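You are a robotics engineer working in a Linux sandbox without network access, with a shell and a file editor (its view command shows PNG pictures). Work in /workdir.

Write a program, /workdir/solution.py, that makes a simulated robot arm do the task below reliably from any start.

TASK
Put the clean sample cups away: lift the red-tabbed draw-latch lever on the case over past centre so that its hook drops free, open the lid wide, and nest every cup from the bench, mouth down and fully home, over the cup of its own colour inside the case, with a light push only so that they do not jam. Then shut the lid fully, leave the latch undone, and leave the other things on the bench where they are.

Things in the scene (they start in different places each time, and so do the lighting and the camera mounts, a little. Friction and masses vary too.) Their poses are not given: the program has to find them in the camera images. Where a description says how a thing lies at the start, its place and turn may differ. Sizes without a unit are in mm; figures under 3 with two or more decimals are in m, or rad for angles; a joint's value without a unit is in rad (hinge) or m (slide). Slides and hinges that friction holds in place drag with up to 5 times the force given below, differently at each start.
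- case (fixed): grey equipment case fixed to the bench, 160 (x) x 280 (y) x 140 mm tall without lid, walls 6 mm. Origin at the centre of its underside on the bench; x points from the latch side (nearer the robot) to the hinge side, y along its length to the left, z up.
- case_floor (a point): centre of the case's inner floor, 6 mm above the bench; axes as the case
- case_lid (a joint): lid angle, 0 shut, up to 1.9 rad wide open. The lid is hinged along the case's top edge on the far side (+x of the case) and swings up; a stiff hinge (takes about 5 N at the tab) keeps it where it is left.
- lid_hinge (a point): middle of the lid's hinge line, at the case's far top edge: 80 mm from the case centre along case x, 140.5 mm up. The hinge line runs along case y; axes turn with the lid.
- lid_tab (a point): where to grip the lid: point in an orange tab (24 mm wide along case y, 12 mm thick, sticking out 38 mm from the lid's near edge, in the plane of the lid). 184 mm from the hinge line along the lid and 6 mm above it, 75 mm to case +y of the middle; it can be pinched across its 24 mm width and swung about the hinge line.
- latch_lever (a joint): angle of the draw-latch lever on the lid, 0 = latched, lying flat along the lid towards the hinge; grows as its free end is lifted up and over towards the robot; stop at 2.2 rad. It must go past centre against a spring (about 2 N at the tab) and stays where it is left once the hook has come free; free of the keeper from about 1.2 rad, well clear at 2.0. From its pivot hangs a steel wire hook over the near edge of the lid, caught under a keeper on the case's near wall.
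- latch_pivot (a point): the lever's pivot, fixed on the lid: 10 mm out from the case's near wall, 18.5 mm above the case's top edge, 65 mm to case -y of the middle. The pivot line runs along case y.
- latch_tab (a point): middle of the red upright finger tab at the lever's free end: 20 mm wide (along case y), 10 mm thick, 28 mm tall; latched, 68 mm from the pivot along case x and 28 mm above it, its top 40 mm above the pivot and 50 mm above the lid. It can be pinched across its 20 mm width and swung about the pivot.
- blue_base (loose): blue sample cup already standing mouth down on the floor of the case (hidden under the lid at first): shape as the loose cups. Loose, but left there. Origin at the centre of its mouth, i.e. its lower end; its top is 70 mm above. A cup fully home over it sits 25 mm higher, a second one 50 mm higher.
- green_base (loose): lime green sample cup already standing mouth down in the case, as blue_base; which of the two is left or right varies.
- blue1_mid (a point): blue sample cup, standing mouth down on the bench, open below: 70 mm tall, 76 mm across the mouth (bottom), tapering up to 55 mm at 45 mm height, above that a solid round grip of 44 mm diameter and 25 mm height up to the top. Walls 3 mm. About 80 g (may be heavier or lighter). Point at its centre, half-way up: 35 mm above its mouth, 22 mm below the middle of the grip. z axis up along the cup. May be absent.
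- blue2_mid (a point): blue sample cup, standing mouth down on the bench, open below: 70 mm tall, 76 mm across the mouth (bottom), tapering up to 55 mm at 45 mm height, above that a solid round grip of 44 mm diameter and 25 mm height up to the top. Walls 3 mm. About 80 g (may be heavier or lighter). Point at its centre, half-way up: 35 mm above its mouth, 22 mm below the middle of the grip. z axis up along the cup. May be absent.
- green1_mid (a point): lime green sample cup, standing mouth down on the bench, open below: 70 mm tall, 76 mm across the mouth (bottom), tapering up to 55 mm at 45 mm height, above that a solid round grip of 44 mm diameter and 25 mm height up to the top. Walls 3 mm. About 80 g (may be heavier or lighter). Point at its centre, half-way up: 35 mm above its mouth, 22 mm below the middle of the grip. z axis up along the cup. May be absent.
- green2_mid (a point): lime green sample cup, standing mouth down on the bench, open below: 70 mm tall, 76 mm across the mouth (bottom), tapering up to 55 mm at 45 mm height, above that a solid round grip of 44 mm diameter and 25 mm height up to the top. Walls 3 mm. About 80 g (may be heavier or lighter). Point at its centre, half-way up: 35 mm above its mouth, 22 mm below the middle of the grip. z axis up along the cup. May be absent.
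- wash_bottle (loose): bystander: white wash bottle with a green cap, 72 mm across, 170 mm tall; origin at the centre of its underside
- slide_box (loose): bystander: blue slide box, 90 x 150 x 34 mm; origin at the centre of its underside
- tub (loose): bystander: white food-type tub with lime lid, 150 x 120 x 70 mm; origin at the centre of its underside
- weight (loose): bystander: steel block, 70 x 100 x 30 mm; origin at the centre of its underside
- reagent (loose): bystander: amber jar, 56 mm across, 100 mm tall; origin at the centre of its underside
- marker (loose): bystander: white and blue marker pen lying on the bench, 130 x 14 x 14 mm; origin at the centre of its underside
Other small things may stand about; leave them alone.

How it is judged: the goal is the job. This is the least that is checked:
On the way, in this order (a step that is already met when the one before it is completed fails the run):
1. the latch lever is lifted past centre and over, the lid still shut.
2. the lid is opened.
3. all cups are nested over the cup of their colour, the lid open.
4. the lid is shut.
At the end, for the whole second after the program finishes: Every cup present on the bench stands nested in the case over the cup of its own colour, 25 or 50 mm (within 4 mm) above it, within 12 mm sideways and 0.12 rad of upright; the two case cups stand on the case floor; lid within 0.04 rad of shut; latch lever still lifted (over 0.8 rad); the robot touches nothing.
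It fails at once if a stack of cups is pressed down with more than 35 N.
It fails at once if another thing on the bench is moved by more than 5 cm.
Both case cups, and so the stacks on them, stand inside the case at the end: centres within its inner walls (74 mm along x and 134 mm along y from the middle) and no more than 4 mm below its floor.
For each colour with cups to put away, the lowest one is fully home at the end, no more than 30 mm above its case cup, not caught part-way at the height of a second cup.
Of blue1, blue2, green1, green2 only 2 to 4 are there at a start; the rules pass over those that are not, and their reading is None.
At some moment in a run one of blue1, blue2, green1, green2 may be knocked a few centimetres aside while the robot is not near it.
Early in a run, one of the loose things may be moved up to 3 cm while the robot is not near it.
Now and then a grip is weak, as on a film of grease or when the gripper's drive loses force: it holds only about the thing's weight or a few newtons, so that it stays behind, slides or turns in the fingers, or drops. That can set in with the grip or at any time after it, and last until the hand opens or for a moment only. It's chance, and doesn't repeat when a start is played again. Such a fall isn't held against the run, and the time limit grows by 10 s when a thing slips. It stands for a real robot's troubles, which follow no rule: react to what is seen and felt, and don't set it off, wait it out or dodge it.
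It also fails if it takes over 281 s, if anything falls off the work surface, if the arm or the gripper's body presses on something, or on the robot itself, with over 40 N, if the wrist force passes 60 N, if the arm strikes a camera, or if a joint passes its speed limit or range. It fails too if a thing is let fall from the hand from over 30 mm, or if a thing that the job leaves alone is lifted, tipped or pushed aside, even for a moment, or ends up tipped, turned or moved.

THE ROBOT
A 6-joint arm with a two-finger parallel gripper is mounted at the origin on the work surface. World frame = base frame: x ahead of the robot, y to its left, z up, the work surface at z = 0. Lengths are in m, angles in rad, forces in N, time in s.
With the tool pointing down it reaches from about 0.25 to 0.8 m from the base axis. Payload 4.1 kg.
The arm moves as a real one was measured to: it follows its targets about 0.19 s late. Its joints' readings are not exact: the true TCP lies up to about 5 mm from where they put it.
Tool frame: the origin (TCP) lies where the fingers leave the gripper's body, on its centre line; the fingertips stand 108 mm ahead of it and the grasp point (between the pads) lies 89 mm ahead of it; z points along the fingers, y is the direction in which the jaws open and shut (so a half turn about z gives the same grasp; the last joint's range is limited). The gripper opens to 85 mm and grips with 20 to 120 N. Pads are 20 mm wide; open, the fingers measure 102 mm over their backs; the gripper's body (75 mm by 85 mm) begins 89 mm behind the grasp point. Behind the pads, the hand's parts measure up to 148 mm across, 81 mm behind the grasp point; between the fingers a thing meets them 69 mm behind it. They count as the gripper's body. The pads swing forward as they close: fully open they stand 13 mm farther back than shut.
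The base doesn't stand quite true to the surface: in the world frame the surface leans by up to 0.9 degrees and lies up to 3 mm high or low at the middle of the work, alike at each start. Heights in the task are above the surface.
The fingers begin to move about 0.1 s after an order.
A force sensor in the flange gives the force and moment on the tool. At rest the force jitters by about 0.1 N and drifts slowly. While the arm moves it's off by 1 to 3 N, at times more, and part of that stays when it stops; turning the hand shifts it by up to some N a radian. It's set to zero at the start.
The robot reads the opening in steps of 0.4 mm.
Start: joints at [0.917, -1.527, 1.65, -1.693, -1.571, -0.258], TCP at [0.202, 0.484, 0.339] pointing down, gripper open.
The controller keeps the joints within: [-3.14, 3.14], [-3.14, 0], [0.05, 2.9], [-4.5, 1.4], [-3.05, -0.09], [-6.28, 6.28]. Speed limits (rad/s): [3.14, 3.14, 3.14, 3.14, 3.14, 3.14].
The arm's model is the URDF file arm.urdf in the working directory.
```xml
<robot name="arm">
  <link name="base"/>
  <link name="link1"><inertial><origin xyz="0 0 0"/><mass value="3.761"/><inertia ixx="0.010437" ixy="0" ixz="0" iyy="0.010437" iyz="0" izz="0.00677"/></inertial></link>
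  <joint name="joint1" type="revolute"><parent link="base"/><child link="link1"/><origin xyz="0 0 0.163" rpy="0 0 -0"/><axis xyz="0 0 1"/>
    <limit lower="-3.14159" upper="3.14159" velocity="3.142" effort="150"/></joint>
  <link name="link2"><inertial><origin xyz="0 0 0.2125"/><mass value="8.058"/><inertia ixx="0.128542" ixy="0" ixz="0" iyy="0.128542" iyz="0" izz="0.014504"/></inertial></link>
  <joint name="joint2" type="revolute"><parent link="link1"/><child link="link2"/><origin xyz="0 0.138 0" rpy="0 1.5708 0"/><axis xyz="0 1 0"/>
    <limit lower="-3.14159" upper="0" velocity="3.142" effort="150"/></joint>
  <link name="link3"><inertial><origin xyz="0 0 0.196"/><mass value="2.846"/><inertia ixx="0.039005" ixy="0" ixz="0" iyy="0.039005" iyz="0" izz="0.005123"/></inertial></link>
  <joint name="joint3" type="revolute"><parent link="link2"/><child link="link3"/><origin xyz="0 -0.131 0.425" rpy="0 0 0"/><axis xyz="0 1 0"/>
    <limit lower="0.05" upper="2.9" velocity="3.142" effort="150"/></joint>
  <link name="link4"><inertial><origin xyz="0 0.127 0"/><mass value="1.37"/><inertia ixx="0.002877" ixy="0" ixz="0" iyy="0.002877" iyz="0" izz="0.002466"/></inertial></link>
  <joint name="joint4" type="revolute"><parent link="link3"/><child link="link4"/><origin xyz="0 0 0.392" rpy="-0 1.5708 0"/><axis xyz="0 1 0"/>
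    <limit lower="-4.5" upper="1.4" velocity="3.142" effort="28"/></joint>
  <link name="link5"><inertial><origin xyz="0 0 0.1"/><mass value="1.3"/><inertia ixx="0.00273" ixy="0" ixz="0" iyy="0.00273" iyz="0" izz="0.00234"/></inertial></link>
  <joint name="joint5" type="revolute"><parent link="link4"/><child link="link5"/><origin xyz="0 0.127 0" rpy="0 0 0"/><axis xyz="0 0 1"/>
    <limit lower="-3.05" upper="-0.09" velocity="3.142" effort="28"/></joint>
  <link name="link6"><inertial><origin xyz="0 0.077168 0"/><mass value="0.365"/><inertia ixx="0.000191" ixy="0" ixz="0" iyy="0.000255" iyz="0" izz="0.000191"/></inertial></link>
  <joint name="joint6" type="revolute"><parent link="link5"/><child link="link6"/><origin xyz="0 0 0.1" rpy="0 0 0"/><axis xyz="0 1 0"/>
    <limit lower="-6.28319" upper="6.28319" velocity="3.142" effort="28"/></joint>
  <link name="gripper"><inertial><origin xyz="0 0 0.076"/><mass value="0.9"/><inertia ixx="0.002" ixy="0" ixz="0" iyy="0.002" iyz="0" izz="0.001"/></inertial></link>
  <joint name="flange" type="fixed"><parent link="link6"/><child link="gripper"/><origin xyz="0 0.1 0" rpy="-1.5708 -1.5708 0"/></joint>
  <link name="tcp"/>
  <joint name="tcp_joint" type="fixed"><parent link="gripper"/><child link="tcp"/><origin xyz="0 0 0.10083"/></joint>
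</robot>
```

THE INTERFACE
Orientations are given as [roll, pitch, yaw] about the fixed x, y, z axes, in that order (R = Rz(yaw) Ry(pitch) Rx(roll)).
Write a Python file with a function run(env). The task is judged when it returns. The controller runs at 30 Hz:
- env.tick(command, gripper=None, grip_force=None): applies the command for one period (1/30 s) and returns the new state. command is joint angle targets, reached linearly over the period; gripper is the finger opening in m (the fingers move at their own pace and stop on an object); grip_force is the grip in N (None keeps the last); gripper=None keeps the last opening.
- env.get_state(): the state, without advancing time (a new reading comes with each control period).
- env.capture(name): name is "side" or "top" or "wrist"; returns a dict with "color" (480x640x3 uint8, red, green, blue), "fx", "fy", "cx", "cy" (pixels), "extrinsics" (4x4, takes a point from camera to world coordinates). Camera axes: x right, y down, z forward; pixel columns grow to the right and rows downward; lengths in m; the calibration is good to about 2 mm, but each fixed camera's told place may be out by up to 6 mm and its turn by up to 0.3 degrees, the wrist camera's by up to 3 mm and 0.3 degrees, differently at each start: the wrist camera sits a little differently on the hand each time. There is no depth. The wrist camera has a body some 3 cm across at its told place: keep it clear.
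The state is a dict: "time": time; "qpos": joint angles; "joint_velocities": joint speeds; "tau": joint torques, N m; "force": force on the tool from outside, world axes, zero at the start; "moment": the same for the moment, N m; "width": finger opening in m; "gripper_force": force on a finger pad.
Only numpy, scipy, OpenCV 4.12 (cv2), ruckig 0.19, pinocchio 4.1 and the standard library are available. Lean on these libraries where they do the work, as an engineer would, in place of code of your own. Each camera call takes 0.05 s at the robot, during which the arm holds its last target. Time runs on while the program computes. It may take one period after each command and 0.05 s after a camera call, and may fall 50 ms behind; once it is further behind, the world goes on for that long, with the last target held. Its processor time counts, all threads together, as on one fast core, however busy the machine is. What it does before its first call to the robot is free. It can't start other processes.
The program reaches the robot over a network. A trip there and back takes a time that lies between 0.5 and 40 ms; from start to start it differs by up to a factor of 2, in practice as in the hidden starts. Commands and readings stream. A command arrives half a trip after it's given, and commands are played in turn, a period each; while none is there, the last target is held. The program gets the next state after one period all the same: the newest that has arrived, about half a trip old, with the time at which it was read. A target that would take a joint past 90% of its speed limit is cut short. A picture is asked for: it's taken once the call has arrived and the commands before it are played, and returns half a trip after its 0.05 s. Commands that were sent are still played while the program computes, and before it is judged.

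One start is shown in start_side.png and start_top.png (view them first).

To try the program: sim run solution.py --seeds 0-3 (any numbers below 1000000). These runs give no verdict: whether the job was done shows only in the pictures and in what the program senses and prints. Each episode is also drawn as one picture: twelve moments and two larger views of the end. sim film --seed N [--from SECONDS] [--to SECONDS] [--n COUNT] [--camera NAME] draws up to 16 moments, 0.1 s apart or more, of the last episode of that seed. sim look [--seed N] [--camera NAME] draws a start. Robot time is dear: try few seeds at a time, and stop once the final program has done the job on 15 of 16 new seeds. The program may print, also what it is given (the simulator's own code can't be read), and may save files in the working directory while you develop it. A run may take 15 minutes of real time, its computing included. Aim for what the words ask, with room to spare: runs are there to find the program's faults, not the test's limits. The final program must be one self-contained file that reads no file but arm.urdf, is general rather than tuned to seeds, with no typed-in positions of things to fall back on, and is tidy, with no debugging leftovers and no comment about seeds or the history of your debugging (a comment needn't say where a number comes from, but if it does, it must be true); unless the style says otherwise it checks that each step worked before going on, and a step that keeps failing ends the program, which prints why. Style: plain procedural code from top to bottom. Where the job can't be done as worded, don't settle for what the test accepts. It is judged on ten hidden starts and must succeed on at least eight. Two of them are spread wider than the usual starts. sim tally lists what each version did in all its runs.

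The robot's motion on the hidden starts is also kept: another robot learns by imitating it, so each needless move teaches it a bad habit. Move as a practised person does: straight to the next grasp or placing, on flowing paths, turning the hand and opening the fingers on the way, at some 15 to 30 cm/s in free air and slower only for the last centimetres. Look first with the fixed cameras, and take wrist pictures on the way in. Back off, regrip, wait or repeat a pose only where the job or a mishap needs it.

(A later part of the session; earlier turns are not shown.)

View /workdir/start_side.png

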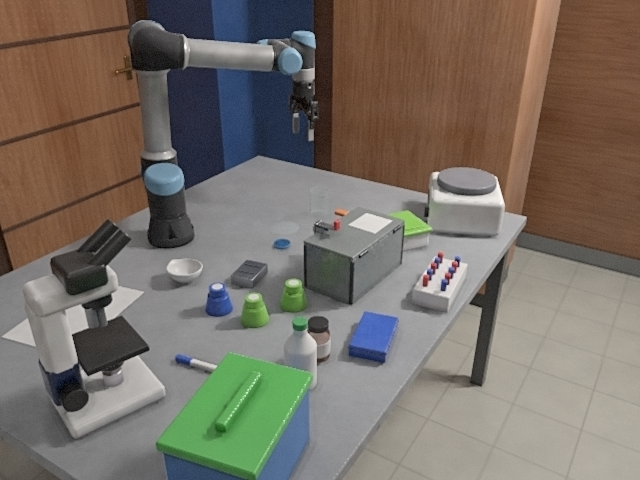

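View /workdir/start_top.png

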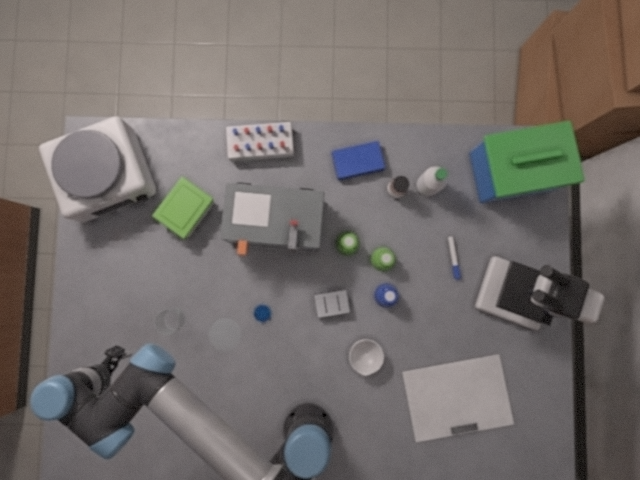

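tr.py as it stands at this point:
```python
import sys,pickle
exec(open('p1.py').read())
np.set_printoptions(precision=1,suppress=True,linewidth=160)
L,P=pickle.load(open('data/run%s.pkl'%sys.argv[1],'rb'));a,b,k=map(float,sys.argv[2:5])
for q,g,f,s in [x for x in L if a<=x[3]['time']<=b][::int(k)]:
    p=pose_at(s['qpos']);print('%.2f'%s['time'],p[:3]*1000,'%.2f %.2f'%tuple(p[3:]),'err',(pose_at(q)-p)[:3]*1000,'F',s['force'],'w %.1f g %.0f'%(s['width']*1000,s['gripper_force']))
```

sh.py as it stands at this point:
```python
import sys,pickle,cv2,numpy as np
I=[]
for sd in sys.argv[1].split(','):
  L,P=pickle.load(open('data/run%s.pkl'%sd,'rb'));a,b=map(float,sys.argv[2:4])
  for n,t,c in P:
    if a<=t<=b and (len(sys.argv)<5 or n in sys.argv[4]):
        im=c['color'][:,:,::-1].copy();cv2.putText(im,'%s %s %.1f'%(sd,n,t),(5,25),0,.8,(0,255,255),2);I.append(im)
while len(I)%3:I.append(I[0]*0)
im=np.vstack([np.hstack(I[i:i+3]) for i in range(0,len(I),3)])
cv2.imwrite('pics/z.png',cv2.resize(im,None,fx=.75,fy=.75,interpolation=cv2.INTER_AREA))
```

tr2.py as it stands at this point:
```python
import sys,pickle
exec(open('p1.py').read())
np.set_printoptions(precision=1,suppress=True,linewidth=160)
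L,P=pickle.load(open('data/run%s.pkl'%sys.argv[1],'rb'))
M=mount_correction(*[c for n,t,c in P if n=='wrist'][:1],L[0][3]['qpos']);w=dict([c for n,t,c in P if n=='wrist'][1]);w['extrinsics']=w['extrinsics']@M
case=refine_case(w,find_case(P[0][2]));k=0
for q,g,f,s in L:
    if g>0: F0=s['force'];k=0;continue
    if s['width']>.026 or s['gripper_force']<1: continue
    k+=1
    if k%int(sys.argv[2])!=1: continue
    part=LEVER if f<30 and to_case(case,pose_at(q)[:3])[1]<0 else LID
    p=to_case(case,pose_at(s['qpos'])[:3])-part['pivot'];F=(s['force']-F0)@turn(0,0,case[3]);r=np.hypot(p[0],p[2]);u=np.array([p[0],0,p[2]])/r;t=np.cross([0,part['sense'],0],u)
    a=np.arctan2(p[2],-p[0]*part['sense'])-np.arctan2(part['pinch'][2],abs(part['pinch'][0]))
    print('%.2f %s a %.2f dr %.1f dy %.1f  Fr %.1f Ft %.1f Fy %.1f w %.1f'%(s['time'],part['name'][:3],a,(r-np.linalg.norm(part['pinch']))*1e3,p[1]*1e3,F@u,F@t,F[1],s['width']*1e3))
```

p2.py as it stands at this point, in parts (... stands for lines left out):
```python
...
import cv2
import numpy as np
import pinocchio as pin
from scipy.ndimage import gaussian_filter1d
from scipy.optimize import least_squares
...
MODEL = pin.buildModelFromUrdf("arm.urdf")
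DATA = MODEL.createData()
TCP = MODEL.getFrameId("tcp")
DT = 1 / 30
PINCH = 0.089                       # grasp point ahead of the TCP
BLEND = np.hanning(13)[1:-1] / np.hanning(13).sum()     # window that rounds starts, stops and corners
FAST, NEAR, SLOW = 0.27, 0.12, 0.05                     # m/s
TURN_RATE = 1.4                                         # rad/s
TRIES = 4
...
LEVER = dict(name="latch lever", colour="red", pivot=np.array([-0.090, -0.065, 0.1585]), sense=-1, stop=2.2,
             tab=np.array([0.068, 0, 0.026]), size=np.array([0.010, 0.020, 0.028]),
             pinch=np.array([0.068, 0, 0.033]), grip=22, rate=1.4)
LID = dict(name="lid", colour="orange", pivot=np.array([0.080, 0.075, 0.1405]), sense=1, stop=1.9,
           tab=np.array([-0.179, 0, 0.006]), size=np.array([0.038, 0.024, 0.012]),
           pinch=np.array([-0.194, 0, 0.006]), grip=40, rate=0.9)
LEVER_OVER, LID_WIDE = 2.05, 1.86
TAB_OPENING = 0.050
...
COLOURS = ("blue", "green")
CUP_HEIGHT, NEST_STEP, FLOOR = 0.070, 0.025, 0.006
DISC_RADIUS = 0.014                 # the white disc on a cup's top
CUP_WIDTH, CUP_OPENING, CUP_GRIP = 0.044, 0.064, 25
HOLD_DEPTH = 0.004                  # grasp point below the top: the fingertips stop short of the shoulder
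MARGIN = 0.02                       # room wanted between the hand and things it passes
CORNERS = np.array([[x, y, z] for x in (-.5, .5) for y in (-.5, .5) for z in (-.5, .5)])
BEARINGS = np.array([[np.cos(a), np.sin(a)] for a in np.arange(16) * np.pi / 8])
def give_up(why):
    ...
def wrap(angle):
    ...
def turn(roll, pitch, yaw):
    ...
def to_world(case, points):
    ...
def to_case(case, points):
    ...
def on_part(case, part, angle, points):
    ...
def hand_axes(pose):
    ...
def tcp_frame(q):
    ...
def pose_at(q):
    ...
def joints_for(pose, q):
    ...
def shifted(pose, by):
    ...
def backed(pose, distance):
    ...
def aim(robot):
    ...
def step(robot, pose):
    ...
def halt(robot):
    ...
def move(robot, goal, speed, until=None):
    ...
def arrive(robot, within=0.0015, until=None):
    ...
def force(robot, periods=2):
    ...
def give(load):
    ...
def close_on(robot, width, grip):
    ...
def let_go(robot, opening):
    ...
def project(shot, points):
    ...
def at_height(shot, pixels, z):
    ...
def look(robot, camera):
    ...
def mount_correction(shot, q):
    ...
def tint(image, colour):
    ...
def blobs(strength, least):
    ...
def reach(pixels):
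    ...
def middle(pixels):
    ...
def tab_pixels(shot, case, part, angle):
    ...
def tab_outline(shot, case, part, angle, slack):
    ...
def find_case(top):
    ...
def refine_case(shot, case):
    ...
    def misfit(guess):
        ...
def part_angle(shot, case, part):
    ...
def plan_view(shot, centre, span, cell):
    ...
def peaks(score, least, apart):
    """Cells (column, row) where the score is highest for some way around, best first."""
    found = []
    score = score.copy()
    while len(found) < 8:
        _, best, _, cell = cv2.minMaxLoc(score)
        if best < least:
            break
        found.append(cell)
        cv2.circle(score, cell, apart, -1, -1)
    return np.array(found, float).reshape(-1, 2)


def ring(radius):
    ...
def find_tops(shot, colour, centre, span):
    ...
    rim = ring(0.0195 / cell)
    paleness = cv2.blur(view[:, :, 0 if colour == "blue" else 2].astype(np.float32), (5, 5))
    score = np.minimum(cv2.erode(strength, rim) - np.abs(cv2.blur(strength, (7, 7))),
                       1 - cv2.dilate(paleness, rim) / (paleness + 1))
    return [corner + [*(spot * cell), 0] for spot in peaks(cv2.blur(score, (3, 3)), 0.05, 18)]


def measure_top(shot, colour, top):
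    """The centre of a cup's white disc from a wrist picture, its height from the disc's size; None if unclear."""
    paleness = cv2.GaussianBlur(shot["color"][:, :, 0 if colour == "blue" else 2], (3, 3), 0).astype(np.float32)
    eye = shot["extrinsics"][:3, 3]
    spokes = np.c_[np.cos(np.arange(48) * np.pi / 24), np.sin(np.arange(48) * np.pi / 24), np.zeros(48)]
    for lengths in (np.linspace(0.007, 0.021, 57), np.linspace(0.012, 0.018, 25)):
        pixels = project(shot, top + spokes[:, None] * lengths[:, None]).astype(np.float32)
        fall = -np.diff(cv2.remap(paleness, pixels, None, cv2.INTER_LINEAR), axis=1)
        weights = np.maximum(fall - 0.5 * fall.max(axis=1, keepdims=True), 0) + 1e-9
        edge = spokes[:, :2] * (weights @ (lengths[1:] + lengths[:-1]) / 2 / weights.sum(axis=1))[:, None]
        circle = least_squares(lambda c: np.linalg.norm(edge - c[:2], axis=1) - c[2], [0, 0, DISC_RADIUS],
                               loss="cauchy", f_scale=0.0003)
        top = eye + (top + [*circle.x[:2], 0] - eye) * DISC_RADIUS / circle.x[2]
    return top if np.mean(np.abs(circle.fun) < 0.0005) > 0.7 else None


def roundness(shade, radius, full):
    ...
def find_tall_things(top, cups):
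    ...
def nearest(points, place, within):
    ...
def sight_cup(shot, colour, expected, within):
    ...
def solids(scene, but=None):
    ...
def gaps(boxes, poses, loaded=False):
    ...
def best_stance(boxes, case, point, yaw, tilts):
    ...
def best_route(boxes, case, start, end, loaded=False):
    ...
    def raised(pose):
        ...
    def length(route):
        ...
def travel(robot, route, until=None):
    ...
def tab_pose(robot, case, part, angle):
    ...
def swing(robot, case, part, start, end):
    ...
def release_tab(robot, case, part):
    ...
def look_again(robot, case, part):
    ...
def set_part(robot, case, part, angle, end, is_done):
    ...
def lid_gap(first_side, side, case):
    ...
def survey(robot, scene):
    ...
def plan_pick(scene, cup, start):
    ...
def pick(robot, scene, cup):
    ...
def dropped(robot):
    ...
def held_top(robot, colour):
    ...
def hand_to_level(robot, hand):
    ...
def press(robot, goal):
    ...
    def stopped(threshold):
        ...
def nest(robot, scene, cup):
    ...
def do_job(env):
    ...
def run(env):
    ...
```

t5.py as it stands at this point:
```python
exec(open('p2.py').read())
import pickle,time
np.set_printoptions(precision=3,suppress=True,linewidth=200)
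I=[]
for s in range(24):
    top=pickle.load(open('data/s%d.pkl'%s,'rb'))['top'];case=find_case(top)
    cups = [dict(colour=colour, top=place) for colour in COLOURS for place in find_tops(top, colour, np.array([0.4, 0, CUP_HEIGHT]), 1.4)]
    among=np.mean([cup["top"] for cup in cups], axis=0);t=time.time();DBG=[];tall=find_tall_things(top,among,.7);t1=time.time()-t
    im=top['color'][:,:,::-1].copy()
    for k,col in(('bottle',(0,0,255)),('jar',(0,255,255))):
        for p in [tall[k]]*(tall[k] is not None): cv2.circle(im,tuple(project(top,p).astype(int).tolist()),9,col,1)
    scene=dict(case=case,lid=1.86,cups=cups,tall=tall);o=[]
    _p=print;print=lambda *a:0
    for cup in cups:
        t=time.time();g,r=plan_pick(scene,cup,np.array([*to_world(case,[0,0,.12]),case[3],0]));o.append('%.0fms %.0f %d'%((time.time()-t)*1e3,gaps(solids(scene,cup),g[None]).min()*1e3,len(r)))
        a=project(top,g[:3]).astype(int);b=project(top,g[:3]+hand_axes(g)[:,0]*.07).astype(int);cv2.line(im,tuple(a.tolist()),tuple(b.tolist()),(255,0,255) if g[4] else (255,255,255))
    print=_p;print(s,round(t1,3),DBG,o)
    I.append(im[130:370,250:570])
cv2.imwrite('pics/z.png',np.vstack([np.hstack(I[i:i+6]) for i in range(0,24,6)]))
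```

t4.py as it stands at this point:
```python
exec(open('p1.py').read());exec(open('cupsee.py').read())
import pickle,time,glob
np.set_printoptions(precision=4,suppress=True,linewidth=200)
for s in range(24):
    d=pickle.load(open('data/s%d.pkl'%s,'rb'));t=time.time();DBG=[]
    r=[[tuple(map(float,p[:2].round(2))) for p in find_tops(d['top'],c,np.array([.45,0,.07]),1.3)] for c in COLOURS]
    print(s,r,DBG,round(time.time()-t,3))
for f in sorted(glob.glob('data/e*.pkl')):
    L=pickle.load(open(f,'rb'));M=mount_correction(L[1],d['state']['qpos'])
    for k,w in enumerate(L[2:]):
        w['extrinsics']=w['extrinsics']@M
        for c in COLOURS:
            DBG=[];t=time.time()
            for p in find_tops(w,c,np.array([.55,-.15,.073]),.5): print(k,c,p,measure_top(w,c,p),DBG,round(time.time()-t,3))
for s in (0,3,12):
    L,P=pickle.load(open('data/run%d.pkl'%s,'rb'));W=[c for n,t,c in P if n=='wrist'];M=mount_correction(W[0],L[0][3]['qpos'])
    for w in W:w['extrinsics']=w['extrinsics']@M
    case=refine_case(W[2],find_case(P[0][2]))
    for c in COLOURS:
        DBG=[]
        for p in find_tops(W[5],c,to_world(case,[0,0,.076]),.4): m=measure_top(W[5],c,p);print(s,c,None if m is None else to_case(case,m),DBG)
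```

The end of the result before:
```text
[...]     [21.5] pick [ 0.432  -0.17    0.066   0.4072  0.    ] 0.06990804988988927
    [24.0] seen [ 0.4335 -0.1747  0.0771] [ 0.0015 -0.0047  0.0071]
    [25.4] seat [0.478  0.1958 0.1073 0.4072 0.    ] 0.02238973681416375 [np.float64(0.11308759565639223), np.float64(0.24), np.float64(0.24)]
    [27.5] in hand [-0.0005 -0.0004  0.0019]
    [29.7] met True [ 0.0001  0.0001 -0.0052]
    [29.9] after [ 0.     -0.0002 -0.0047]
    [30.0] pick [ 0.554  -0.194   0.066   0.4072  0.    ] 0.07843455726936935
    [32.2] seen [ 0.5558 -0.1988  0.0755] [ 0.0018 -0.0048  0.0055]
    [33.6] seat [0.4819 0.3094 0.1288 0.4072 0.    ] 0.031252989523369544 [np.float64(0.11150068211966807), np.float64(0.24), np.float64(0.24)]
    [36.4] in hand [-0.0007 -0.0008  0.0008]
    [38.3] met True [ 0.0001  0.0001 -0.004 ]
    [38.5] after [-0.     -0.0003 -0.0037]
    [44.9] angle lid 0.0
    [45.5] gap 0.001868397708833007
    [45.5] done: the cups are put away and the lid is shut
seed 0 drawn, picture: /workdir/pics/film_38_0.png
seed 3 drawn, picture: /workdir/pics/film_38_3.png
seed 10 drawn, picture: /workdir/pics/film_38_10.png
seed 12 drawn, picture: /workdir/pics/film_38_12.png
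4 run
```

```bash
cd /workdir; sed -i "s/p1.py/p2.py/" tr.py tr2.py; python3 tr.py 10 15.2 21 4; python3 tr.py 0 17.3 20 3; python3 sh.py 10,3 13 100
```

View /workdir/pics/z.png

View /workdir/pics/film_38_0.png

```text
15.20 [ 484.6 -151.8   88.1] -1.18 -0.00 err [  0.1  -0.1 -11.9] F [2.4 0.6 0.6] w 64.0 g 0
15.33 [ 484.6 -151.9   79.9] -1.18 -0.00 err [ 0.  -0.  -6.1] F [ 2.2  0.3 -0.1] w 64.0 g 0
15.47 [ 484.6 -151.8   75.6] -1.18 -0.00 err [ 0.  -0.  -1.9] F [2.2 0.4 0.2] w 64.0 g 0
15.60 [ 484.6 -151.9   74.1] -1.18 -0.00 err [ 0.  -0.  -0.5] F [2.2 0.1 0.2] w 52.0 g 0
15.73 [ 485.  -151.9   74.1] -1.18 0.00 err [-0.3  0.1 -0.5] F [2.4 1.5 6.2] w 41.7 g 26
15.87 [ 485.  -152.    74.1] -1.18 0.00 err [-0.3  0.1  0.7] F [2.8 0.6 2.9] w 41.7 g 26
16.00 [ 484.6 -151.8   74.8] -1.18 -0.00 err [ 0.1 -0.1 11.4] F [ 2.   0.1 -1. ] w 41.7 g 25
16.13 [ 484.5 -151.8   82.8] -1.18 -0.00 err [ 0.2  0.1 24.3] F [ 2.2  0.1 -2.4] w 41.7 g 25
16.27 [ 484.7 -151.7   99.4] -1.18 -0.00 err [-0.1  1.5 33.7] F [ 2.1 -0.2 -1.4] w 41.7 g 25
16.40 [ 484.8 -150.8  122.9] -1.18 -0.00 err [-0.4  3.5 44.9] F [ 2.3  0.7 -2.1] w 41.7 g 25
16.53 [ 485.1 -148.7  153.7] -1.18 -0.00 err [-0.7  4.6 50.1] F [ 2.   0.3 -0.4] w 41.7 g 25
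16.67 [ 485.3 -145.7  188. ] -1.18 -0.00 err [ 0.9 11.7 44.1] F [ 1.9 -0.3 -0. ] w 42.1 g 24
16.80 [ 486.8 -137.2  217.8] -1.18 0.00 err [ 6.3 31.7 22.1] F [2.6 0.5 0.5] w 42.1 g 24
16.93 [ 491.7 -115.5  233.3] -1.18 0.00 err [10.3 45.4  6.7] F [ 1.9 -0.5 -0.4] w 42.1 g 24
17.07 [499.3 -84.4 238.2] -1.18 0.00 err [11.5 49.7  1.7] F [ 1.8  0.7 -1. ] w 42.1 g 24
17.20 [507.8 -50.4 239.2] -1.18 0.00 err [ 9.9 43.6 -7.1] F [ 2.1  1.  -0. ] w 42.1 g 24
17.33 [514.9 -21.2 233.7] -1.18 0.00 err [  4.7  22.  -22.4] F [2.  1.1 0.7] w 42.1 g 24
17.52 [518.9  -2.9 215.2] -1.18 -0.00 err [  0.8   3.8 -14.6] F [ 2.3  1.  -0.3] w 42.1 g 24
17.66 [519.5  -0.1 204.7] -1.18 -0.00 err [  0.2   0.8 -20.2] F [ 1.3  0.4 -0.1] w 42.1 g 24
17.79 [519.9   0.4 190.5] -1.18 0.00 err [ -0.2   0.  -26. ] F [ 2.6  0.9 -0.1] w 42.1 g 24
17.93 [519.8   0.4 172.8] -1.18 -0.00 err [ -0.2  -0.  -21.4] F [ 2.4 -0.5 -0.9] w 42.1 g 24
18.06 [519.8   0.4 157.7] -1.18 -0.00 err [ -0.1   0.  -18. ] F [ 2.4  0.5 -0.9] w 42.1 g 24
18.19 [519.7   0.4 145.2] -1.18 -0.00 err [ -0.1   0.  -14.9] F [ 2.4 -0.1 -0.5] w 42.1 g 24
18.32 [519.7   0.4 134.9] -1.18 -0.00 err [  0.    0.  -10.7] F [ 2.4  0.6 -0.5] w 42.1 g 24
18.46 [519.7   0.4 127.3] -1.18 -0.00 err [ 0.  -0.  -8.4] F [ 1.7  0.4 -0.7] w 42.1 g 24
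18.59 [519.6   0.4 121.5] -1.18 -0.00 err [ 0.  -0.  -6.5] F [ 1.7  0.4 -1.1] w 42.1 g 24
18.73 [519.6   0.4 116.9] -1.18 -0.00 err [ 0.1 -0.  -4. ] F [ 2.1  0.3 -1.1] w 42.1 g 24
18.86 [519.6   0.4 114. ] -1.18 -0.00 err [ 0.1 -0.  -2.7] F [ 2.1  0.7 -1. ] w 42.1 g 24
18.99 [519.6   0.4 112.1] -1.18 -0.00 err [ 0.1 -0.  -2.4] F [ 2.1  0.3 -0.6] w 42.1 g 24
19.12 [519.6   0.4 110.4] -1.18 -0.00 err [ 0.1 -0.  -2.3] F [ 2.2  0.5 -0.7] w 42.1 g 24
19.26 [519.6   0.4 108.7] -1.18 -0.00 err [ 0.  -0.  -2.2] F [2.2 0.3 0. ] w 42.1 g 24
19.39 [519.6   0.4 107.1] -1.18 -0.00 err [ 0.1  0.  -2.2] F [ 2.2 -0.1 -0.4] w 42.1 g 24
19.52 [519.6   0.4 105.5] -1.18 -0.00 err [ 0.1  0.  -2.2] F [ 1.6 -0.2 -0.3] w 42.1 g 24
19.66 [519.8   0.3 104.1] -1.18 0.00 err [-0.1  0.1 -2.4] F [ 1.7 -0.   3. ] w 42.1 g 24
19.79 [519.8   0.3 102.7] -1.18 0.00 err [-0.1  0.   0.7] F [-0.3  0.1  9.6] w 42.1 g 25
19.93 [519.7   0.4 102.8] -1.18 0.00 err [ 0.1 -0.   0.6] F [1.7 0.2 0.4] w 54.2 g 0
20.12 [519.8   0.3 103.3] -1.18 0.00 err [ 0.  -0.   0.1] F [2.  0.6 0.1] w 64.0 g 0
20.25 [519.8   0.3 103.4] -1.18 0.00 err [ 0. -0.  0.] F [2.  0.2 0.5] w 64.0 g 0
20.38 [519.8   0.3 103.4] -1.18 0.00 err [-0. -0.  0.] F [2.1 0.5 0.3] w 64.0 g 0
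20.52 [519.8   0.3 103.4] -1.18 0.00 err [0. 0. 0.] F [2.1 0.3 0.6] w 64.0 g 0
20.65 [519.8   0.3 103.4] -1.18 0.00 err [-0.  0.  0.] F [1.9 0.3 0.6] w 64.0 g 0
20.78 [519.8   0.3 103.4] -1.18 0.00 err [0. 0. 0.] F [2.  0.5 0.3] w 64.0 g 0
20.92 [519.8   0.3 103.4] -1.18 0.00 err [-0.  0. -0.] F [1.8 0.2 0.3] w 64.0 g 0
17.32 [552.9  76.5 238.2] 0.28 0.00 err [  9.8  33.4 -15.3] F [ 2.9 -2.  -0.3] w 41.7 g 25
17.48 [560.7 102.5 224.4] 0.32 -0.00 err [  2.6   9.2 -14.8] F [ 3.6 -1.2 -2. ] w 41.7 g 25
17.58 [562.3 108.2 216.4] 0.34 -0.00 err [  1.1   3.5 -13.2] F [ 2.9 -1.5 -1. ] w 41.7 g 25
17.68 [563.  110.4 209.2] 0.34 -0.00 err [  0.6   1.2 -16.1] F [ 2.3 -1.4 -0.3] w 41.7 g 25
17.78 [563.5 111.2 201.1] 0.34 0.00 err [  0.5   0.4 -23.5] F [ 2.7 -1.9  0.8] w 41.7 g 25
17.88 [563.9 111.5 189.5] 0.34 0.00 err [  0.3   0.1 -25.5] F [ 3.5 -1.7 -0.4] w 41.7 g 25
17.98 [564.1 111.5 176.2] 0.34 -0.00 err [  0.1   0.  -22.3] F [ 2.2 -1.5 -0.3] w 41.7 g 25
18.08 [564.2 111.5 164.2] 0.34 -0.00 err [  0.   0. -19.] F [ 3.2 -1.6 -0.6] w 41.7 g 25
18.18 [564.3 111.5 154. ] 0.34 -0.00 err [ -0.    0.  -17.3] F [ 2.2 -2.6 -1.3] w 41.7 g 25
18.28 [564.3 111.5 144.8] 0.34 -0.00 err [ -0.    0.  -14.9] F [ 3.9 -2.2 -0.9] w 41.7 g 25
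18.38 [564.2 111.5 136.8] 0.34 -0.00 err [ -0.    0.  -11.6] F [ 3.7 -1.6  0.3] w 41.7 g 25
18.48 [564.2 111.5 130.5] 0.34 -0.00 err [ 0.  -0.  -9.2] F [ 3.2 -2.3 -0.9] w 41.7 g 25
18.58 [564.2 111.5 125.5] 0.34 -0.00 err [ 0. -0. -8.] F [ 2.9 -1.9 -0.4] w 41.7 g 25
18.68 [564.2 111.5 121.2] 0.34 -0.00 err [ 0.   0.  -6.6] F [ 2.3 -1.6 -0.3] w 41.7 g 25
18.78 [564.2 111.5 117.6] 0.34 -0.00 err [ 0.1  0.  -4.6] F [ 3.1 -1.5 -0.2] w 41.7 g 25
18.88 [564.2 111.5 115. ] 0.34 -0.00 err [ 0.1  0.  -3.2] F [ 3.7 -2.3 -0.4] w 41.7 g 25
18.98 [564.2 111.5 113.2] 0.34 -0.00 err [ 0.1 -0.  -2.6] F [ 3.1 -2.4 -0.8] w 41.7 g 25
19.08 [564.2 111.5 111.8] 0.34 -0.00 err [ 0.  -0.  -2.4] F [ 3.1 -2.2 -0.5] w 41.7 g 25
19.18 [564.2 111.5 110.5] 0.34 -0.00 err [ 0.  -0.  -2.3] F [ 2.4 -1.8 -0.3] w 41.7 g 25
19.28 [564.2 111.5 109.2] 0.34 -0.00 err [ 0.   0.  -2.3] F [ 2.7 -1.8 -0.7] w 41.7 g 25
19.38 [564.2 111.5 108. ] 0.34 -0.00 err [ 0.  -0.  -2.2] F [ 2.5 -2.  -0.9] w 41.7 g 25
19.48 [564.2 111.5 106.8] 0.34 -0.00 err [ 0.  -0.  -2.2] F [ 2.9 -1.8 -0.5] w 41.7 g 25
19.58 [564.2 111.5 105.6] 0.34 -0.00 err [ 0.  -0.  -2.2] F [ 3.7 -1.4 -0.3] w 41.7 g 25
19.68 [564.5 111.6 105. ] 0.34 0.00 err [-0.1 -0.   0.1] F [ 0.1 -0.9 13.3] w 41.7 g 26
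19.78 [564.6 111.7 104.9] 0.34 0.00 err [-0.2 -0.1  0.2] F [ 3.1 -1.9  0.3] w 44.3 g 0
20.00 [564.4 111.6 104.9] 0.34 0.00 err [ 0.  -0.   0.2] F [ 3.  -1.9  0.5] w 64.0 g 0
```

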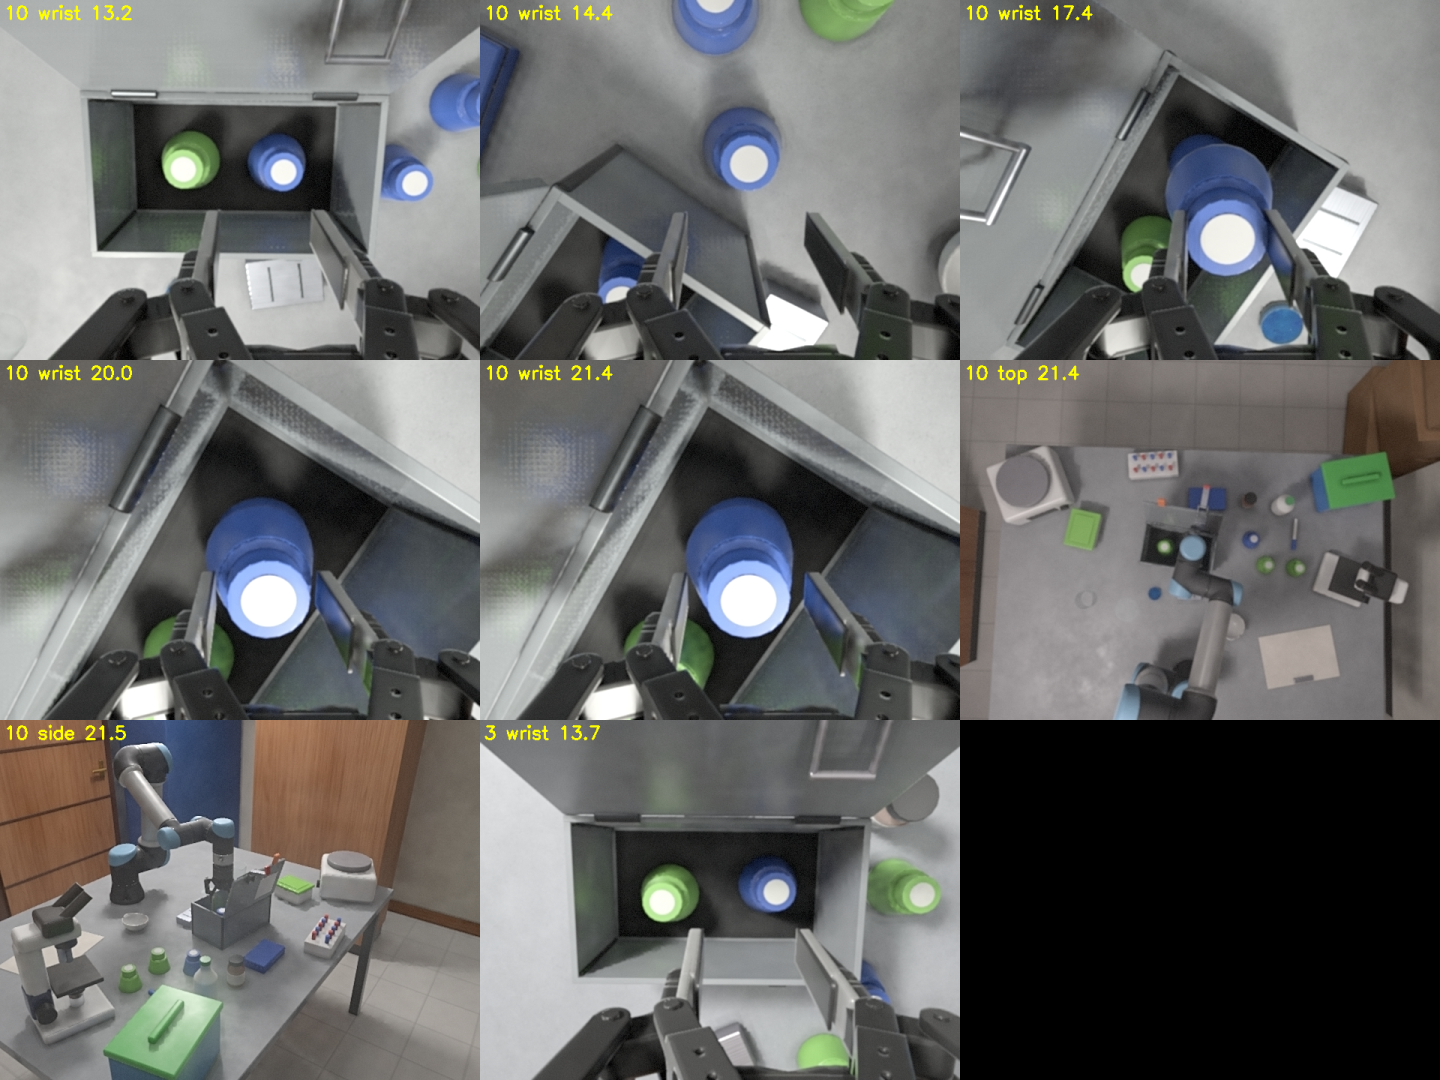

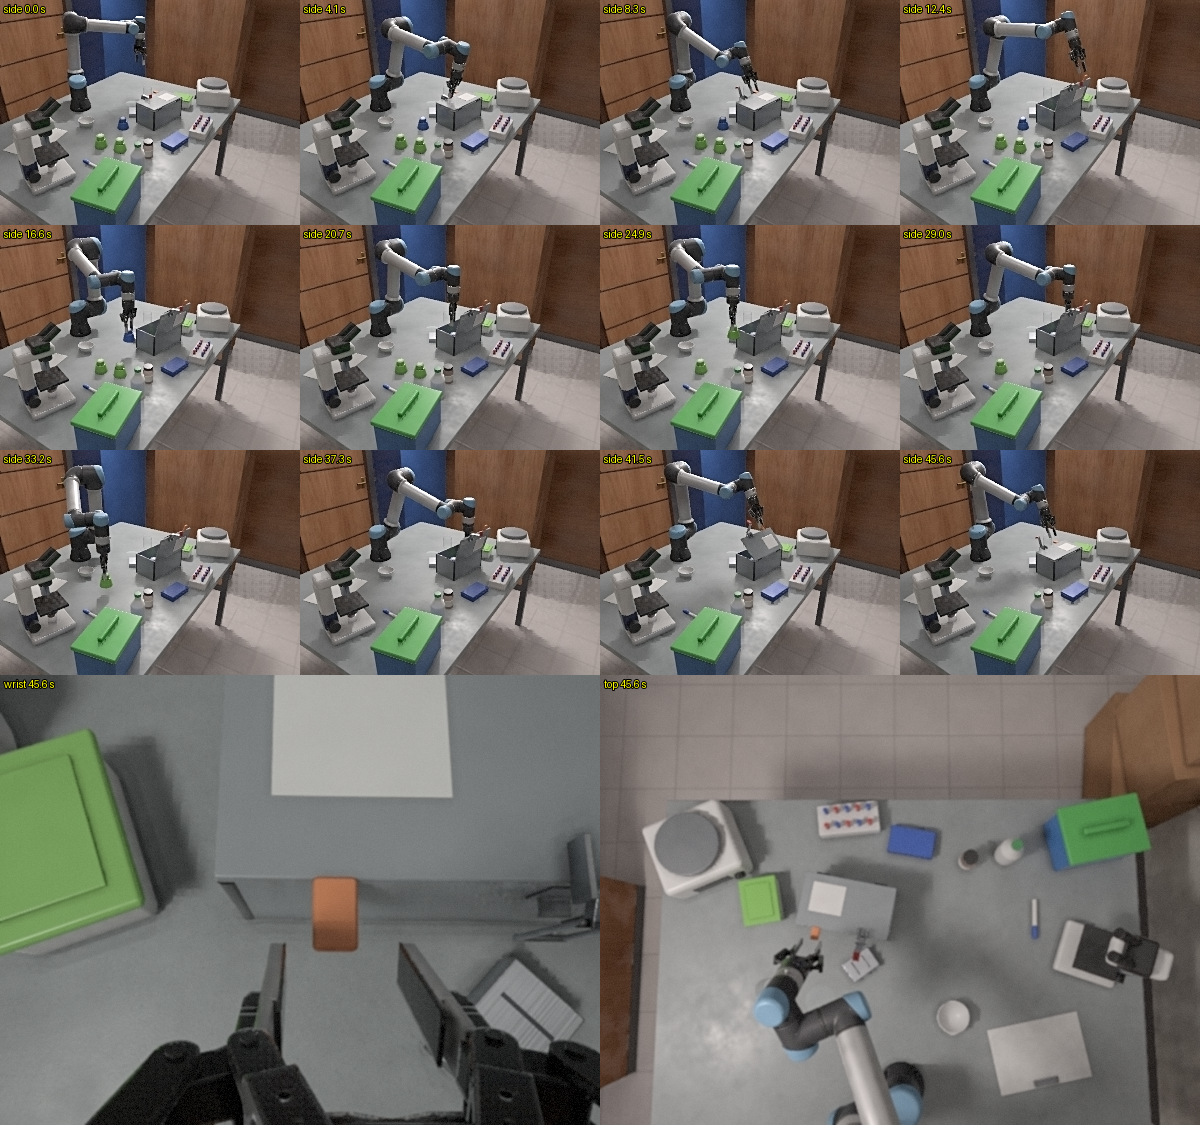

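```bash
cd /workdir; python3 - <<'E'
s=open('p2.py').read()
a=s.index('def ring(');b=s.index('def measure_top')
s=s[:a]+'''def paleness(image, colour):
    """The channel in which white differs most from the colour, even where the picture is overexposed."""
    return cv2.GaussianBlur(image[:, :, 0 if colour == "blue" else 2], (3, 3), 0).astype(np.float32)


def find_tops(shot, colour, centre, span):
    """Tops of upright cups at about the height of centre: a white disc with the colour round it."""
    cell = 0.0025
    view, corner = plan_view(shot, centre, span, cell)
    strength = tint(view, colour)
    tops = []
    for spot in peaks(roundness(np.log(paleness(view, colour) + 10), DISC_RADIUS / cell, 0.03), 0.8, 12):
        rim = np.float32([spot + BEARINGS * radius / cell for radius in (0.019, 0.023, 0.028)])
        around = cv2.remap(strength, rim, None, cv2.INTER_LINEAR).max(axis=0)
        DBG.append((float(np.percentile(around, 25).round(2)),float(strength[int(spot[1]), int(spot[0])].round(2))))
        if np.percentile(around, 25) > 0.06 + abs(strength[int(spot[1]), int(spot[0])]):
            tops.append(corner + [*(spot * cell), 0])
    return tops


'''+s[b:]
s=s.replace('''    paleness = cv2.GaussianBlur(shot["color"][:, :, 0 if colour == "blue" else 2], (3, 3), 0).astype(np.float32)
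    eye''','''    pale = paleness(shot["color"], colour)
    eye''').replace("cv2.remap(paleness, pixels","cv2.remap(pale, pixels").replace("while len(found) < 8:","while len(found) < 16:")
open('p3.py','w').write(s)
E
cat > t6.py <<'E'
exec(open('p3.py').read())
import pickle,time,glob
np.set_printoptions(precision=4,suppress=True,linewidth=200)
_pk=peaks
def peaks(sc,l,a):
    r=_pk(sc,l,a);DBG.append([round(float(sc[int(v),int(u)]),2) for u,v in r]);return r
for s in range(24):
    d=pickle.load(open('data/s%d.pkl'%s,'rb'));t=time.time();DBG=[]
    r=[len(find_tops(d['top'],c,np.array([.45,0,.07]),1.3)) for c in COLOURS]
    print(s,r,round(time.time()-t,3),DBG if s%6==0 else '')
for s,ks in ((3,[4]),(10,[4,7]),(0,[4,7,10,13]),(12,[4,7,10,13])):
    L,P=pickle.load(open('data/run%d.pkl'%s,'rb'));W=[c for n,t,c in P if n=='wrist'];M=mount_correction(W[0],L[0][3]['qpos'])
    for w in W:w['extrinsics']=w['extrinsics']@M
    case=refine_case(W[1],find_case(P[0][2]))
    for k in ks:
      for c in COLOURS:
        o=[]
        for gain in (.5,1,1.25):
            w=dict(W[k]);w['color']=np.clip(w['color']*float(gain),0,255).astype(np.uint8);DBG=[]
            ps=find_tops(w,c,to_world(case,[0,0,{4:.076,13:.126}.get(k,.101)]),.3)
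            for p in ps: m=measure_top(w,c,p);o.append((gain,None if m is None else to_case(case,m)))
            if gain==1:D=DBG
        if o:print(s,k,c,*o,D)
E
OMP_NUM_THREADS=1 python3 t6.py;  python3 tr2.py 0 5 | awk '$9>15||$9<-15||$11>12||$11<-12||$13>10||$13<-10'
```

```text
0 [1, 2] 0.187 [[0.99, 0.98, 0.98, 0.89, 0.85, 0.83], (0.2800000011920929, -0.029999999329447746), (-0.3799999952316284, -0.05999999865889549), (-0.46000000834465027, -0.05999999865889549), (-0.029999999329447746, -0.029999999329447746), (-0.09000000357627869, -0.8999999761581421), (-0.029999999329447746, -0.029999999329447746), [0.99, 0.99, 0.99, 0.89, 0.83, 0.81], (0.20999999344348907, -0.03999999910593033), (0.2199999988079071, -0.029999999329447746), (-0.3199999928474426, -0.05000000074505806), (-0.09000000357627869, -0.07999999821186066), (-0.07999999821186066, -0.07000000029802322), (-0.10000000149011612, -0.07999999821186066)]
1 [1, 1] 0.154 
2 [2, 1] 0.194 
3 [1, 2] 0.19 
4 [2, 2] 0.191 
5 [0, 2] 0.19 
6 [1, 2] 0.186 [[0.99, 0.98, 0.98, 0.85, 0.81, 0.8], (0.1599999964237213, -0.029999999329447746), (-0.3400000035762787, -0.05000000074505806), (-0.3700000047683716, -0.05999999865889549), (-0.07999999821186066, -0.8999999761581421), (-0.029999999329447746, -0.029999999329447746), (-0.029999999329447746, -0.029999999329447746), [0.99, 0.99, 0.98, 0.82, 0.82, 0.81, 0.8], (0.2199999988079071, -0.029999999329447746), (0.1899999976158142, -0.029999999329447746), (-0.2800000011920929, -0.05999999865889549), (-0.07999999821186066, -0.07000000029802322), (-0.2199999988079071, -0.11999999731779099), (-0.07000000029802322, -0.07999999821186066), (-0.07000000029802322, -0.07000000029802322)]
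7 [2, 2] 0.193 
8 [1, 1] 0.182 
9 [1, 2] 0.188 
10 [2, 2] 0.184 
11 [1, 1] 0.188 
12 [1, 2] 0.184 [[0.99, 0.98, 0.98, 0.87, 0.81], (0.23000000417232513, -0.009999999776482582), (-0.41999998688697815, -0.05000000074505806), (-0.36000001430511475, -0.05000000074505806), (-0.14000000059604645, -1.0800000429153442), (0.09000000357627869, 0.10999999940395355), [0.99, 0.99, 0.98], (0.23999999463558197, -0.009999999776482582), (-0.3199999928474426, -0.05000000074505806), (0.23000000417232513, -0.009999999776482582)]
13 [2, 2] 0.186 
14 [2, 2] 0.185 
15 [2, 2] 0.188 
16 [2, 2] 0.184 
17 [2, 2] 0.19 
18 [2, 2] 0.19 [[1.0, 0.99, 0.99, 0.98, 0.91, 0.88, 0.8], (0.23000000417232513, -0.0), (0.2199999988079071, -0.009999999776482582), (-0.44999998807907104, -0.05999999865889549), (-0.41999998688697815, -0.05999999865889549), (-0.019999999552965164, -0.019999999552965164), (-0.09000000357627869, -0.11999999731779099), (-0.07999999821186066, -1.0499999523162842), [0.99, 0.99, 0.98, 0.98, 0.91, 0.85, 0.8], (0.27000001072883606, 0.019999999552965164), (0.30000001192092896, 0.009999999776482582), (-0.44999998807907104, -0.009999999776482582), (-0.4000000059604645, -0.019999999552965164), (-0.05999999865889549, -0.05999999865889549), (-0.14000000059604645, -0.25), (-0.05999999865889549, -0.029999999329447746)]
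19 [2, 0] 0.188 
20 [1, 2] 0.185 
21 [2, 2] 0.176 
22 [1, 2] 0.184 
23 [2, 2] 0.185 
3 4 blue (0.5, array([ 0.0034, -0.0653,  0.0823])) (1, array([ 0.0034, -0.0653,  0.0823])) (1.25, array([ 0.0038, -0.0646,  0.0864])) [[1.0, 0.99], (0.28999999165534973, -0.029999999329447746), (-0.46000000834465027, -0.029999999329447746)]
3 4 green (0.5, None) (1, None) (1.25, None) [[0.99, 0.96], (0.3100000023841858, 0.009999999776482582), (-0.4099999964237213, 0.009999999776482582)]
10 4 blue (0.5, array([-0.003 , -0.0546,  0.0824])) (1, array([-0.003 , -0.0545,  0.0825])) (1.25, array([-0.0009, -0.0529,  0.0944])) [[1.0, 0.98], (0.28999999165534973, -0.029999999329447746), (-0.41999998688697815, -0.029999999329447746)]
10 4 green (0.5, array([-0.001 ,  0.0564,  0.0765])) (1, array([-0.0009,  0.0564,  0.0767])) (1.25, None) [[0.99, 0.93], (0.28999999165534973, 0.0), (-0.38999998569488525, -0.009999999776482582)]
10 7 blue (0.5, array([-0.0026, -0.0553,  0.1035])) (1, None) (1.25, None) [[0.99, 0.93, 0.92, 0.82], (0.20999999344348907, 0.0), (-0.019999999552965164, 0.0), (-0.009999999776482582, -0.029999999329447746), (-0.019999999552965164, -0.009999999776482582)]
0 4 blue (0.5, array([-0.0014, -0.0541,  0.0807])) (1, array([-0.0014, -0.0541,  0.0807])) (1.25, array([-0.0004, -0.0532,  0.0871])) [[1.0, 0.99, 0.83], (0.3100000023841858, -0.019999999552965164), (-0.49000000953674316, -0.019999999552965164), (-0.019999999552965164, -0.009999999776482582)]
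0 4 green (0.5, array([0.0051, 0.0667, 0.0788])) (1, array([0.0052, 0.0666, 0.0791])) (1.25, None) [[0.99, 0.96, 0.8], (0.3100000023841858, 0.0), (-0.47999998927116394, 0.0), (0.0, 0.019999999552965164)]
0 7 blue (0.5, None) (1, None) (1.25, None) [[0.99, 0.99, 0.85, 0.84, 0.82, 0.81], (0.3100000023841858, -0.019999999552965164), (-0.41999998688697815, 0.0), (-0.03999999910593033, -0.10999999940395355), (-0.0, -0.009999999776482582), (0.0, 0.09000000357627869), (0.009999999776482582, 0.019999999552965164)]
0 7 green (0.5, array([0.0228, 0.0425, 0.1431])) (1, array([0.0228, 0.0425, 0.1432])) (1.25, array([0.0228, 0.0424, 0.1434])) [[0.99, 0.91, 0.86, 0.84, 0.81, 0.8], (0.20999999344348907, 0.0), (-0.20000000298023224, 0.0), (0.0, 0.12999999523162842), (0.0, 0.009999999776482582), (-0.03999999910593033, -0.019999999552965164), (-0.03999999910593033, -0.10999999940395355)]
0 10 green (0.5, array([0.0044, 0.067 , 0.0975])) (1, array([0.0045, 0.0671, 0.0976])) (1.25, array([0.0045, 0.0671, 0.0977])) [[0.93, 0.83], (0.33000001311302185, 0.009999999776482582), (-0.029999999329447746, -0.6200000047683716)]
0 13 green (0.5, array([0.0043, 0.0666, 0.1215])) (1, array([0.0043, 0.0666, 0.1214])) (1.25, array([0.0043, 0.0666, 0.1215])) [[0.93], (0.33000001311302185, -0.009999999776482582)]
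12 4 blue (0.5, array([ 0.0053, -0.0555,  0.0817])) (1, array([ 0.0053, -0.0555,  0.0817])) (1.25, array([ 0.0064, -0.0545,  0.0887])) [[1.0, 0.99, 0.85, 0.83], (0.3199999928474426, -0.019999999552965164), (-0.5299999713897705, -0.009999999776482582), (0.019999999552965164, 0.009999999776482582), (-0.07000000029802322, -0.03999999910593033)]
12 4 green (0.5, array([-0.0043,  0.0577,  0.0781])) (1, array([-0.0043,  0.0577,  0.0781])) (1.25, array([-0.0023,  0.0559,  0.09  ])) [[1.0, 0.95, 0.86, 0.84], (0.3199999928474426, 0.009999999776482582), (-0.46000000834465027, 0.009999999776482582), (0.05000000074505806, 0.029999999329447746), (-0.029999999329447746, -0.019999999552965164)]
12 7 green (0.5, None) (1, None) (1.25, array([-0.0035,  0.0584,  0.1004])) [[0.99], (0.28999999165534973, 0.009999999776482582)]
12 10 blue (0.5, None) (1, None) (1.25, None) [[0.99, 0.99, 0.83, 0.83, 0.82], (0.3199999928474426, -0.009999999776482582), (-0.5199999809265137, -0.019999999552965164), (-0.009999999776482582, 0.009999999776482582), (-0.47999998927116394, -0.6399999856948853), (0.019999999552965164, 0.019999999552965164)]
12 10 green (0.5, array([-0.0032,  0.0578,  0.0987])) (1, array([-0.0032,  0.0578,  0.0988])) (1.25, array([-0.0021,  0.0569,  0.1015])) [[0.99, 0.87, 0.83, 0.81], (0.33000001311302185, 0.009999999776482582), (-0.15000000596046448, 0.0), (0.0, -0.009999999776482582), (0.019999999552965164, 0.38999998569488525)]
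12 13 green (0.5, array([-0.004 ,  0.0574,  0.1243])) (1, array([-0.004 ,  0.0575,  0.1244])) (1.25, array([-0.0036,  0.058 ,  0.1264])) [[0.99, 0.82, 0.81], (0.30000001192092896, 0.009999999776482582), (-0.009999999776482582, -0.07000000029802322), (0.0, 0.0)]
3.81 lat a 0.00 dr 0.2 dy -0.5  Fr 4.3 Ft 6.0 Fy -9.6 w 18.3
3.98 lat a 0.00 dr 0.3 dy -0.6  Fr 2.2 Ft 3.4 Fy -6.3 w 18.3
4.14 lat a 0.01 dr 0.3 dy -0.7  Fr 2.0 Ft -1.9 Fy -6.2 w 18.3
4.31 lat a 0.07 dr 0.1 dy -0.7  Fr 2.6 Ft -9.0 Fy -4.7 w 18.3
4.47 lat a 0.24 dr -0.1 dy -0.7  Fr 4.1 Ft -7.3 Fy -3.0 w 18.3
4.64 lat a 0.47 dr -0.1 dy -0.6  Fr 5.3 Ft -6.5 Fy -3.0 w 18.3
4.81 lat a 0.70 dr 0.1 dy -0.6  Fr 7.1 Ft -4.9 Fy -2.4 w 18.3
4.97 lat a 0.93 dr 0.5 dy -0.4  Fr 10.3 Ft -4.7 Fy -1.6 w 18.3
5.14 lat a 1.15 dr 1.2 dy -0.3  Fr 15.2 Ft -6.5 Fy -1.2 w 18.3
5.31 lat a 1.37 dr 1.6 dy -0.1  Fr 23.2 Ft -9.0 Fy -0.9 w 18.3
5.47 lat a 1.60 dr 1.9 dy 0.0  Fr 34.7 Ft -9.6 Fy -1.3 w 18.3
5.64 lat a 1.81 dr 2.3 dy 0.1  Fr 37.8 Ft -9.4 Fy -1.8 w 18.3
5.81 lat a 1.97 dr 3.1 dy 0.1  Fr 17.9 Ft -8.5 Fy 2.0 w 18.3
8.54 lid a 0.00 dr 0.1 dy 0.1  Fr 6.0 Ft 7.4 Fy 6.6 w 23.1
8.71 lid a 0.00 dr 0.2 dy 0.3  Fr 7.7 Ft 6.6 Fy 0.8 w 21.6
8.88 lid a 0.00 dr 0.2 dy 0.3  Fr 4.1 Ft 1.0 Fy 1.7 w 21.6
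9.04 lid a 0.03 dr 0.3 dy 0.2  Fr -5.0 Ft -10.7 Fy 5.0 w 21.6
9.21 lid a 0.12 dr -0.0 dy 0.3  Fr 2.8 Ft -12.0 Fy 2.7 w 21.6
9.38 lid a 0.25 dr -0.5 dy 0.4  Fr 9.4 Ft -10.7 Fy -0.2 w 21.6
9.54 lid a 0.40 dr -1.0 dy 0.4  Fr 9.4 Ft -11.5 Fy -2.6 w 21.6
9.71 lid a 0.55 dr -1.3 dy 0.2  Fr 4.8 Ft -11.0 Fy -3.6 w 21.6
9.88 lid a 0.70 dr -1.4 dy 0.1  Fr -1.0 Ft -9.8 Fy -4.2 w 21.6
10.04 lid a 0.85 dr -1.4 dy -0.1  Fr -2.6 Ft -9.5 Fy -4.7 w 21.6
10.21 lid a 1.01 dr -1.3 dy -0.3  Fr -1.6 Ft -9.9 Fy -6.9 w 21.6
10.38 lid a 1.16 dr -1.2 dy -0.6  Fr -1.4 Ft -8.8 Fy -8.5 w 21.6
10.54 lid a 1.31 dr -1.0 dy -0.9  Fr -0.2 Ft -7.3 Fy -9.6 w 21.6
10.71 lid a 1.46 dr -0.8 dy -1.2  Fr 0.5 Ft -7.7 Fy -10.5 w 21.6
10.88 lid a 1.61 dr -0.5 dy -1.6  Fr -0.8 Ft -7.6 Fy -9.7 w 21.6
11.04 lid a 1.74 dr -0.3 dy -2.0  Fr -0.8 Ft -6.1 Fy -8.2 w 21.6
11.21 lid a 1.81 dr -0.0 dy -2.2  Fr -2.9 Ft -6.5 Fy -5.5 w 21.6
11.38 lid a 1.85 dr 0.1 dy -2.4  Fr -2.8 Ft -6.4 Fy -5.3 w 21.6
39.73 lid a 1.84 dr 0.3 dy -1.3  Fr 2.3 Ft -4.3 Fy -24.5 w 23.1
39.89 lid a 1.84 dr 0.6 dy -1.8  Fr 2.5 Ft -4.9 Fy -13.0 w 21.2
40.06 lid a 1.84 dr 0.6 dy -1.8  Fr 1.7 Ft 1.1 Fy -11.6 w 21.2
40.23 lid a 1.81 dr 0.5 dy -1.9  Fr 3.3 Ft 8.4 Fy -9.0 w 21.2
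40.39 lid a 1.72 dr 0.5 dy -1.8  Fr 4.6 Ft 8.1 Fy -6.2 w 21.2
40.56 lid a 1.58 dr 0.6 dy -1.7  Fr 5.5 Ft 8.6 Fy -3.4 w 21.2
40.73 lid a 1.43 dr 0.7 dy -1.5  Fr 6.1 Ft 8.3 Fy -1.6 w 21.2
40.89 lid a 1.29 dr 0.8 dy -1.3  Fr 6.9 Ft 8.0 Fy 1.0 w 21.2
41.06 lid a 1.14 dr 0.8 dy -1.1  Fr 8.4 Ft 7.0 Fy 2.4 w 21.2
41.23 lid a 0.99 dr 0.9 dy -0.9  Fr 11.8 Ft 7.7 Fy 3.8 w 21.2
41.39 lid a 0.84 dr 0.9 dy -0.6  Fr 14.7 Ft 7.8 Fy 4.6 w 21.2
41.56 lid a 0.69 dr 0.9 dy -0.4  Fr 17.2 Ft 7.7 Fy 4.6 w 21.2
41.73 lid a 0.54 dr 0.9 dy -0.3  Fr 14.8 Ft 6.5 Fy 5.1 w 21.2
41.89 lid a 0.39 dr 1.0 dy -0.2  Fr 10.2 Ft 6.1 Fy 7.3 w 21.2
42.06 lid a 0.24 dr 1.2 dy -0.1  Fr -0.0 Ft 6.1 Fy 9.0 w 21.2
42.23 lid a 0.12 dr 1.7 dy -0.2  Fr -10.3 Ft 5.7 Fy 11.3 w 21.2
42.39 lid a 0.06 dr 2.1 dy -0.2  Fr -14.3 Ft 5.5 Fy 10.8 w 21.2
42.56 lid a 0.04 dr 2.1 dy -0.0  Fr -12.8 Ft 5.8 Fy 8.7 w 21.2
42.73 lid a 0.02 dr 2.1 dy 0.1  Fr -8.1 Ft 5.8 Fy 6.1 w 21.2
42.89 lid a 0.01 dr 1.9 dy 0.3  Fr -2.3 Ft 5.7 Fy 3.6 w 21.2
43.06 lid a 0.00 dr 1.7 dy 0.5  Fr 13.1 Ft 19.2 Fy -1.5 w 21.2
```

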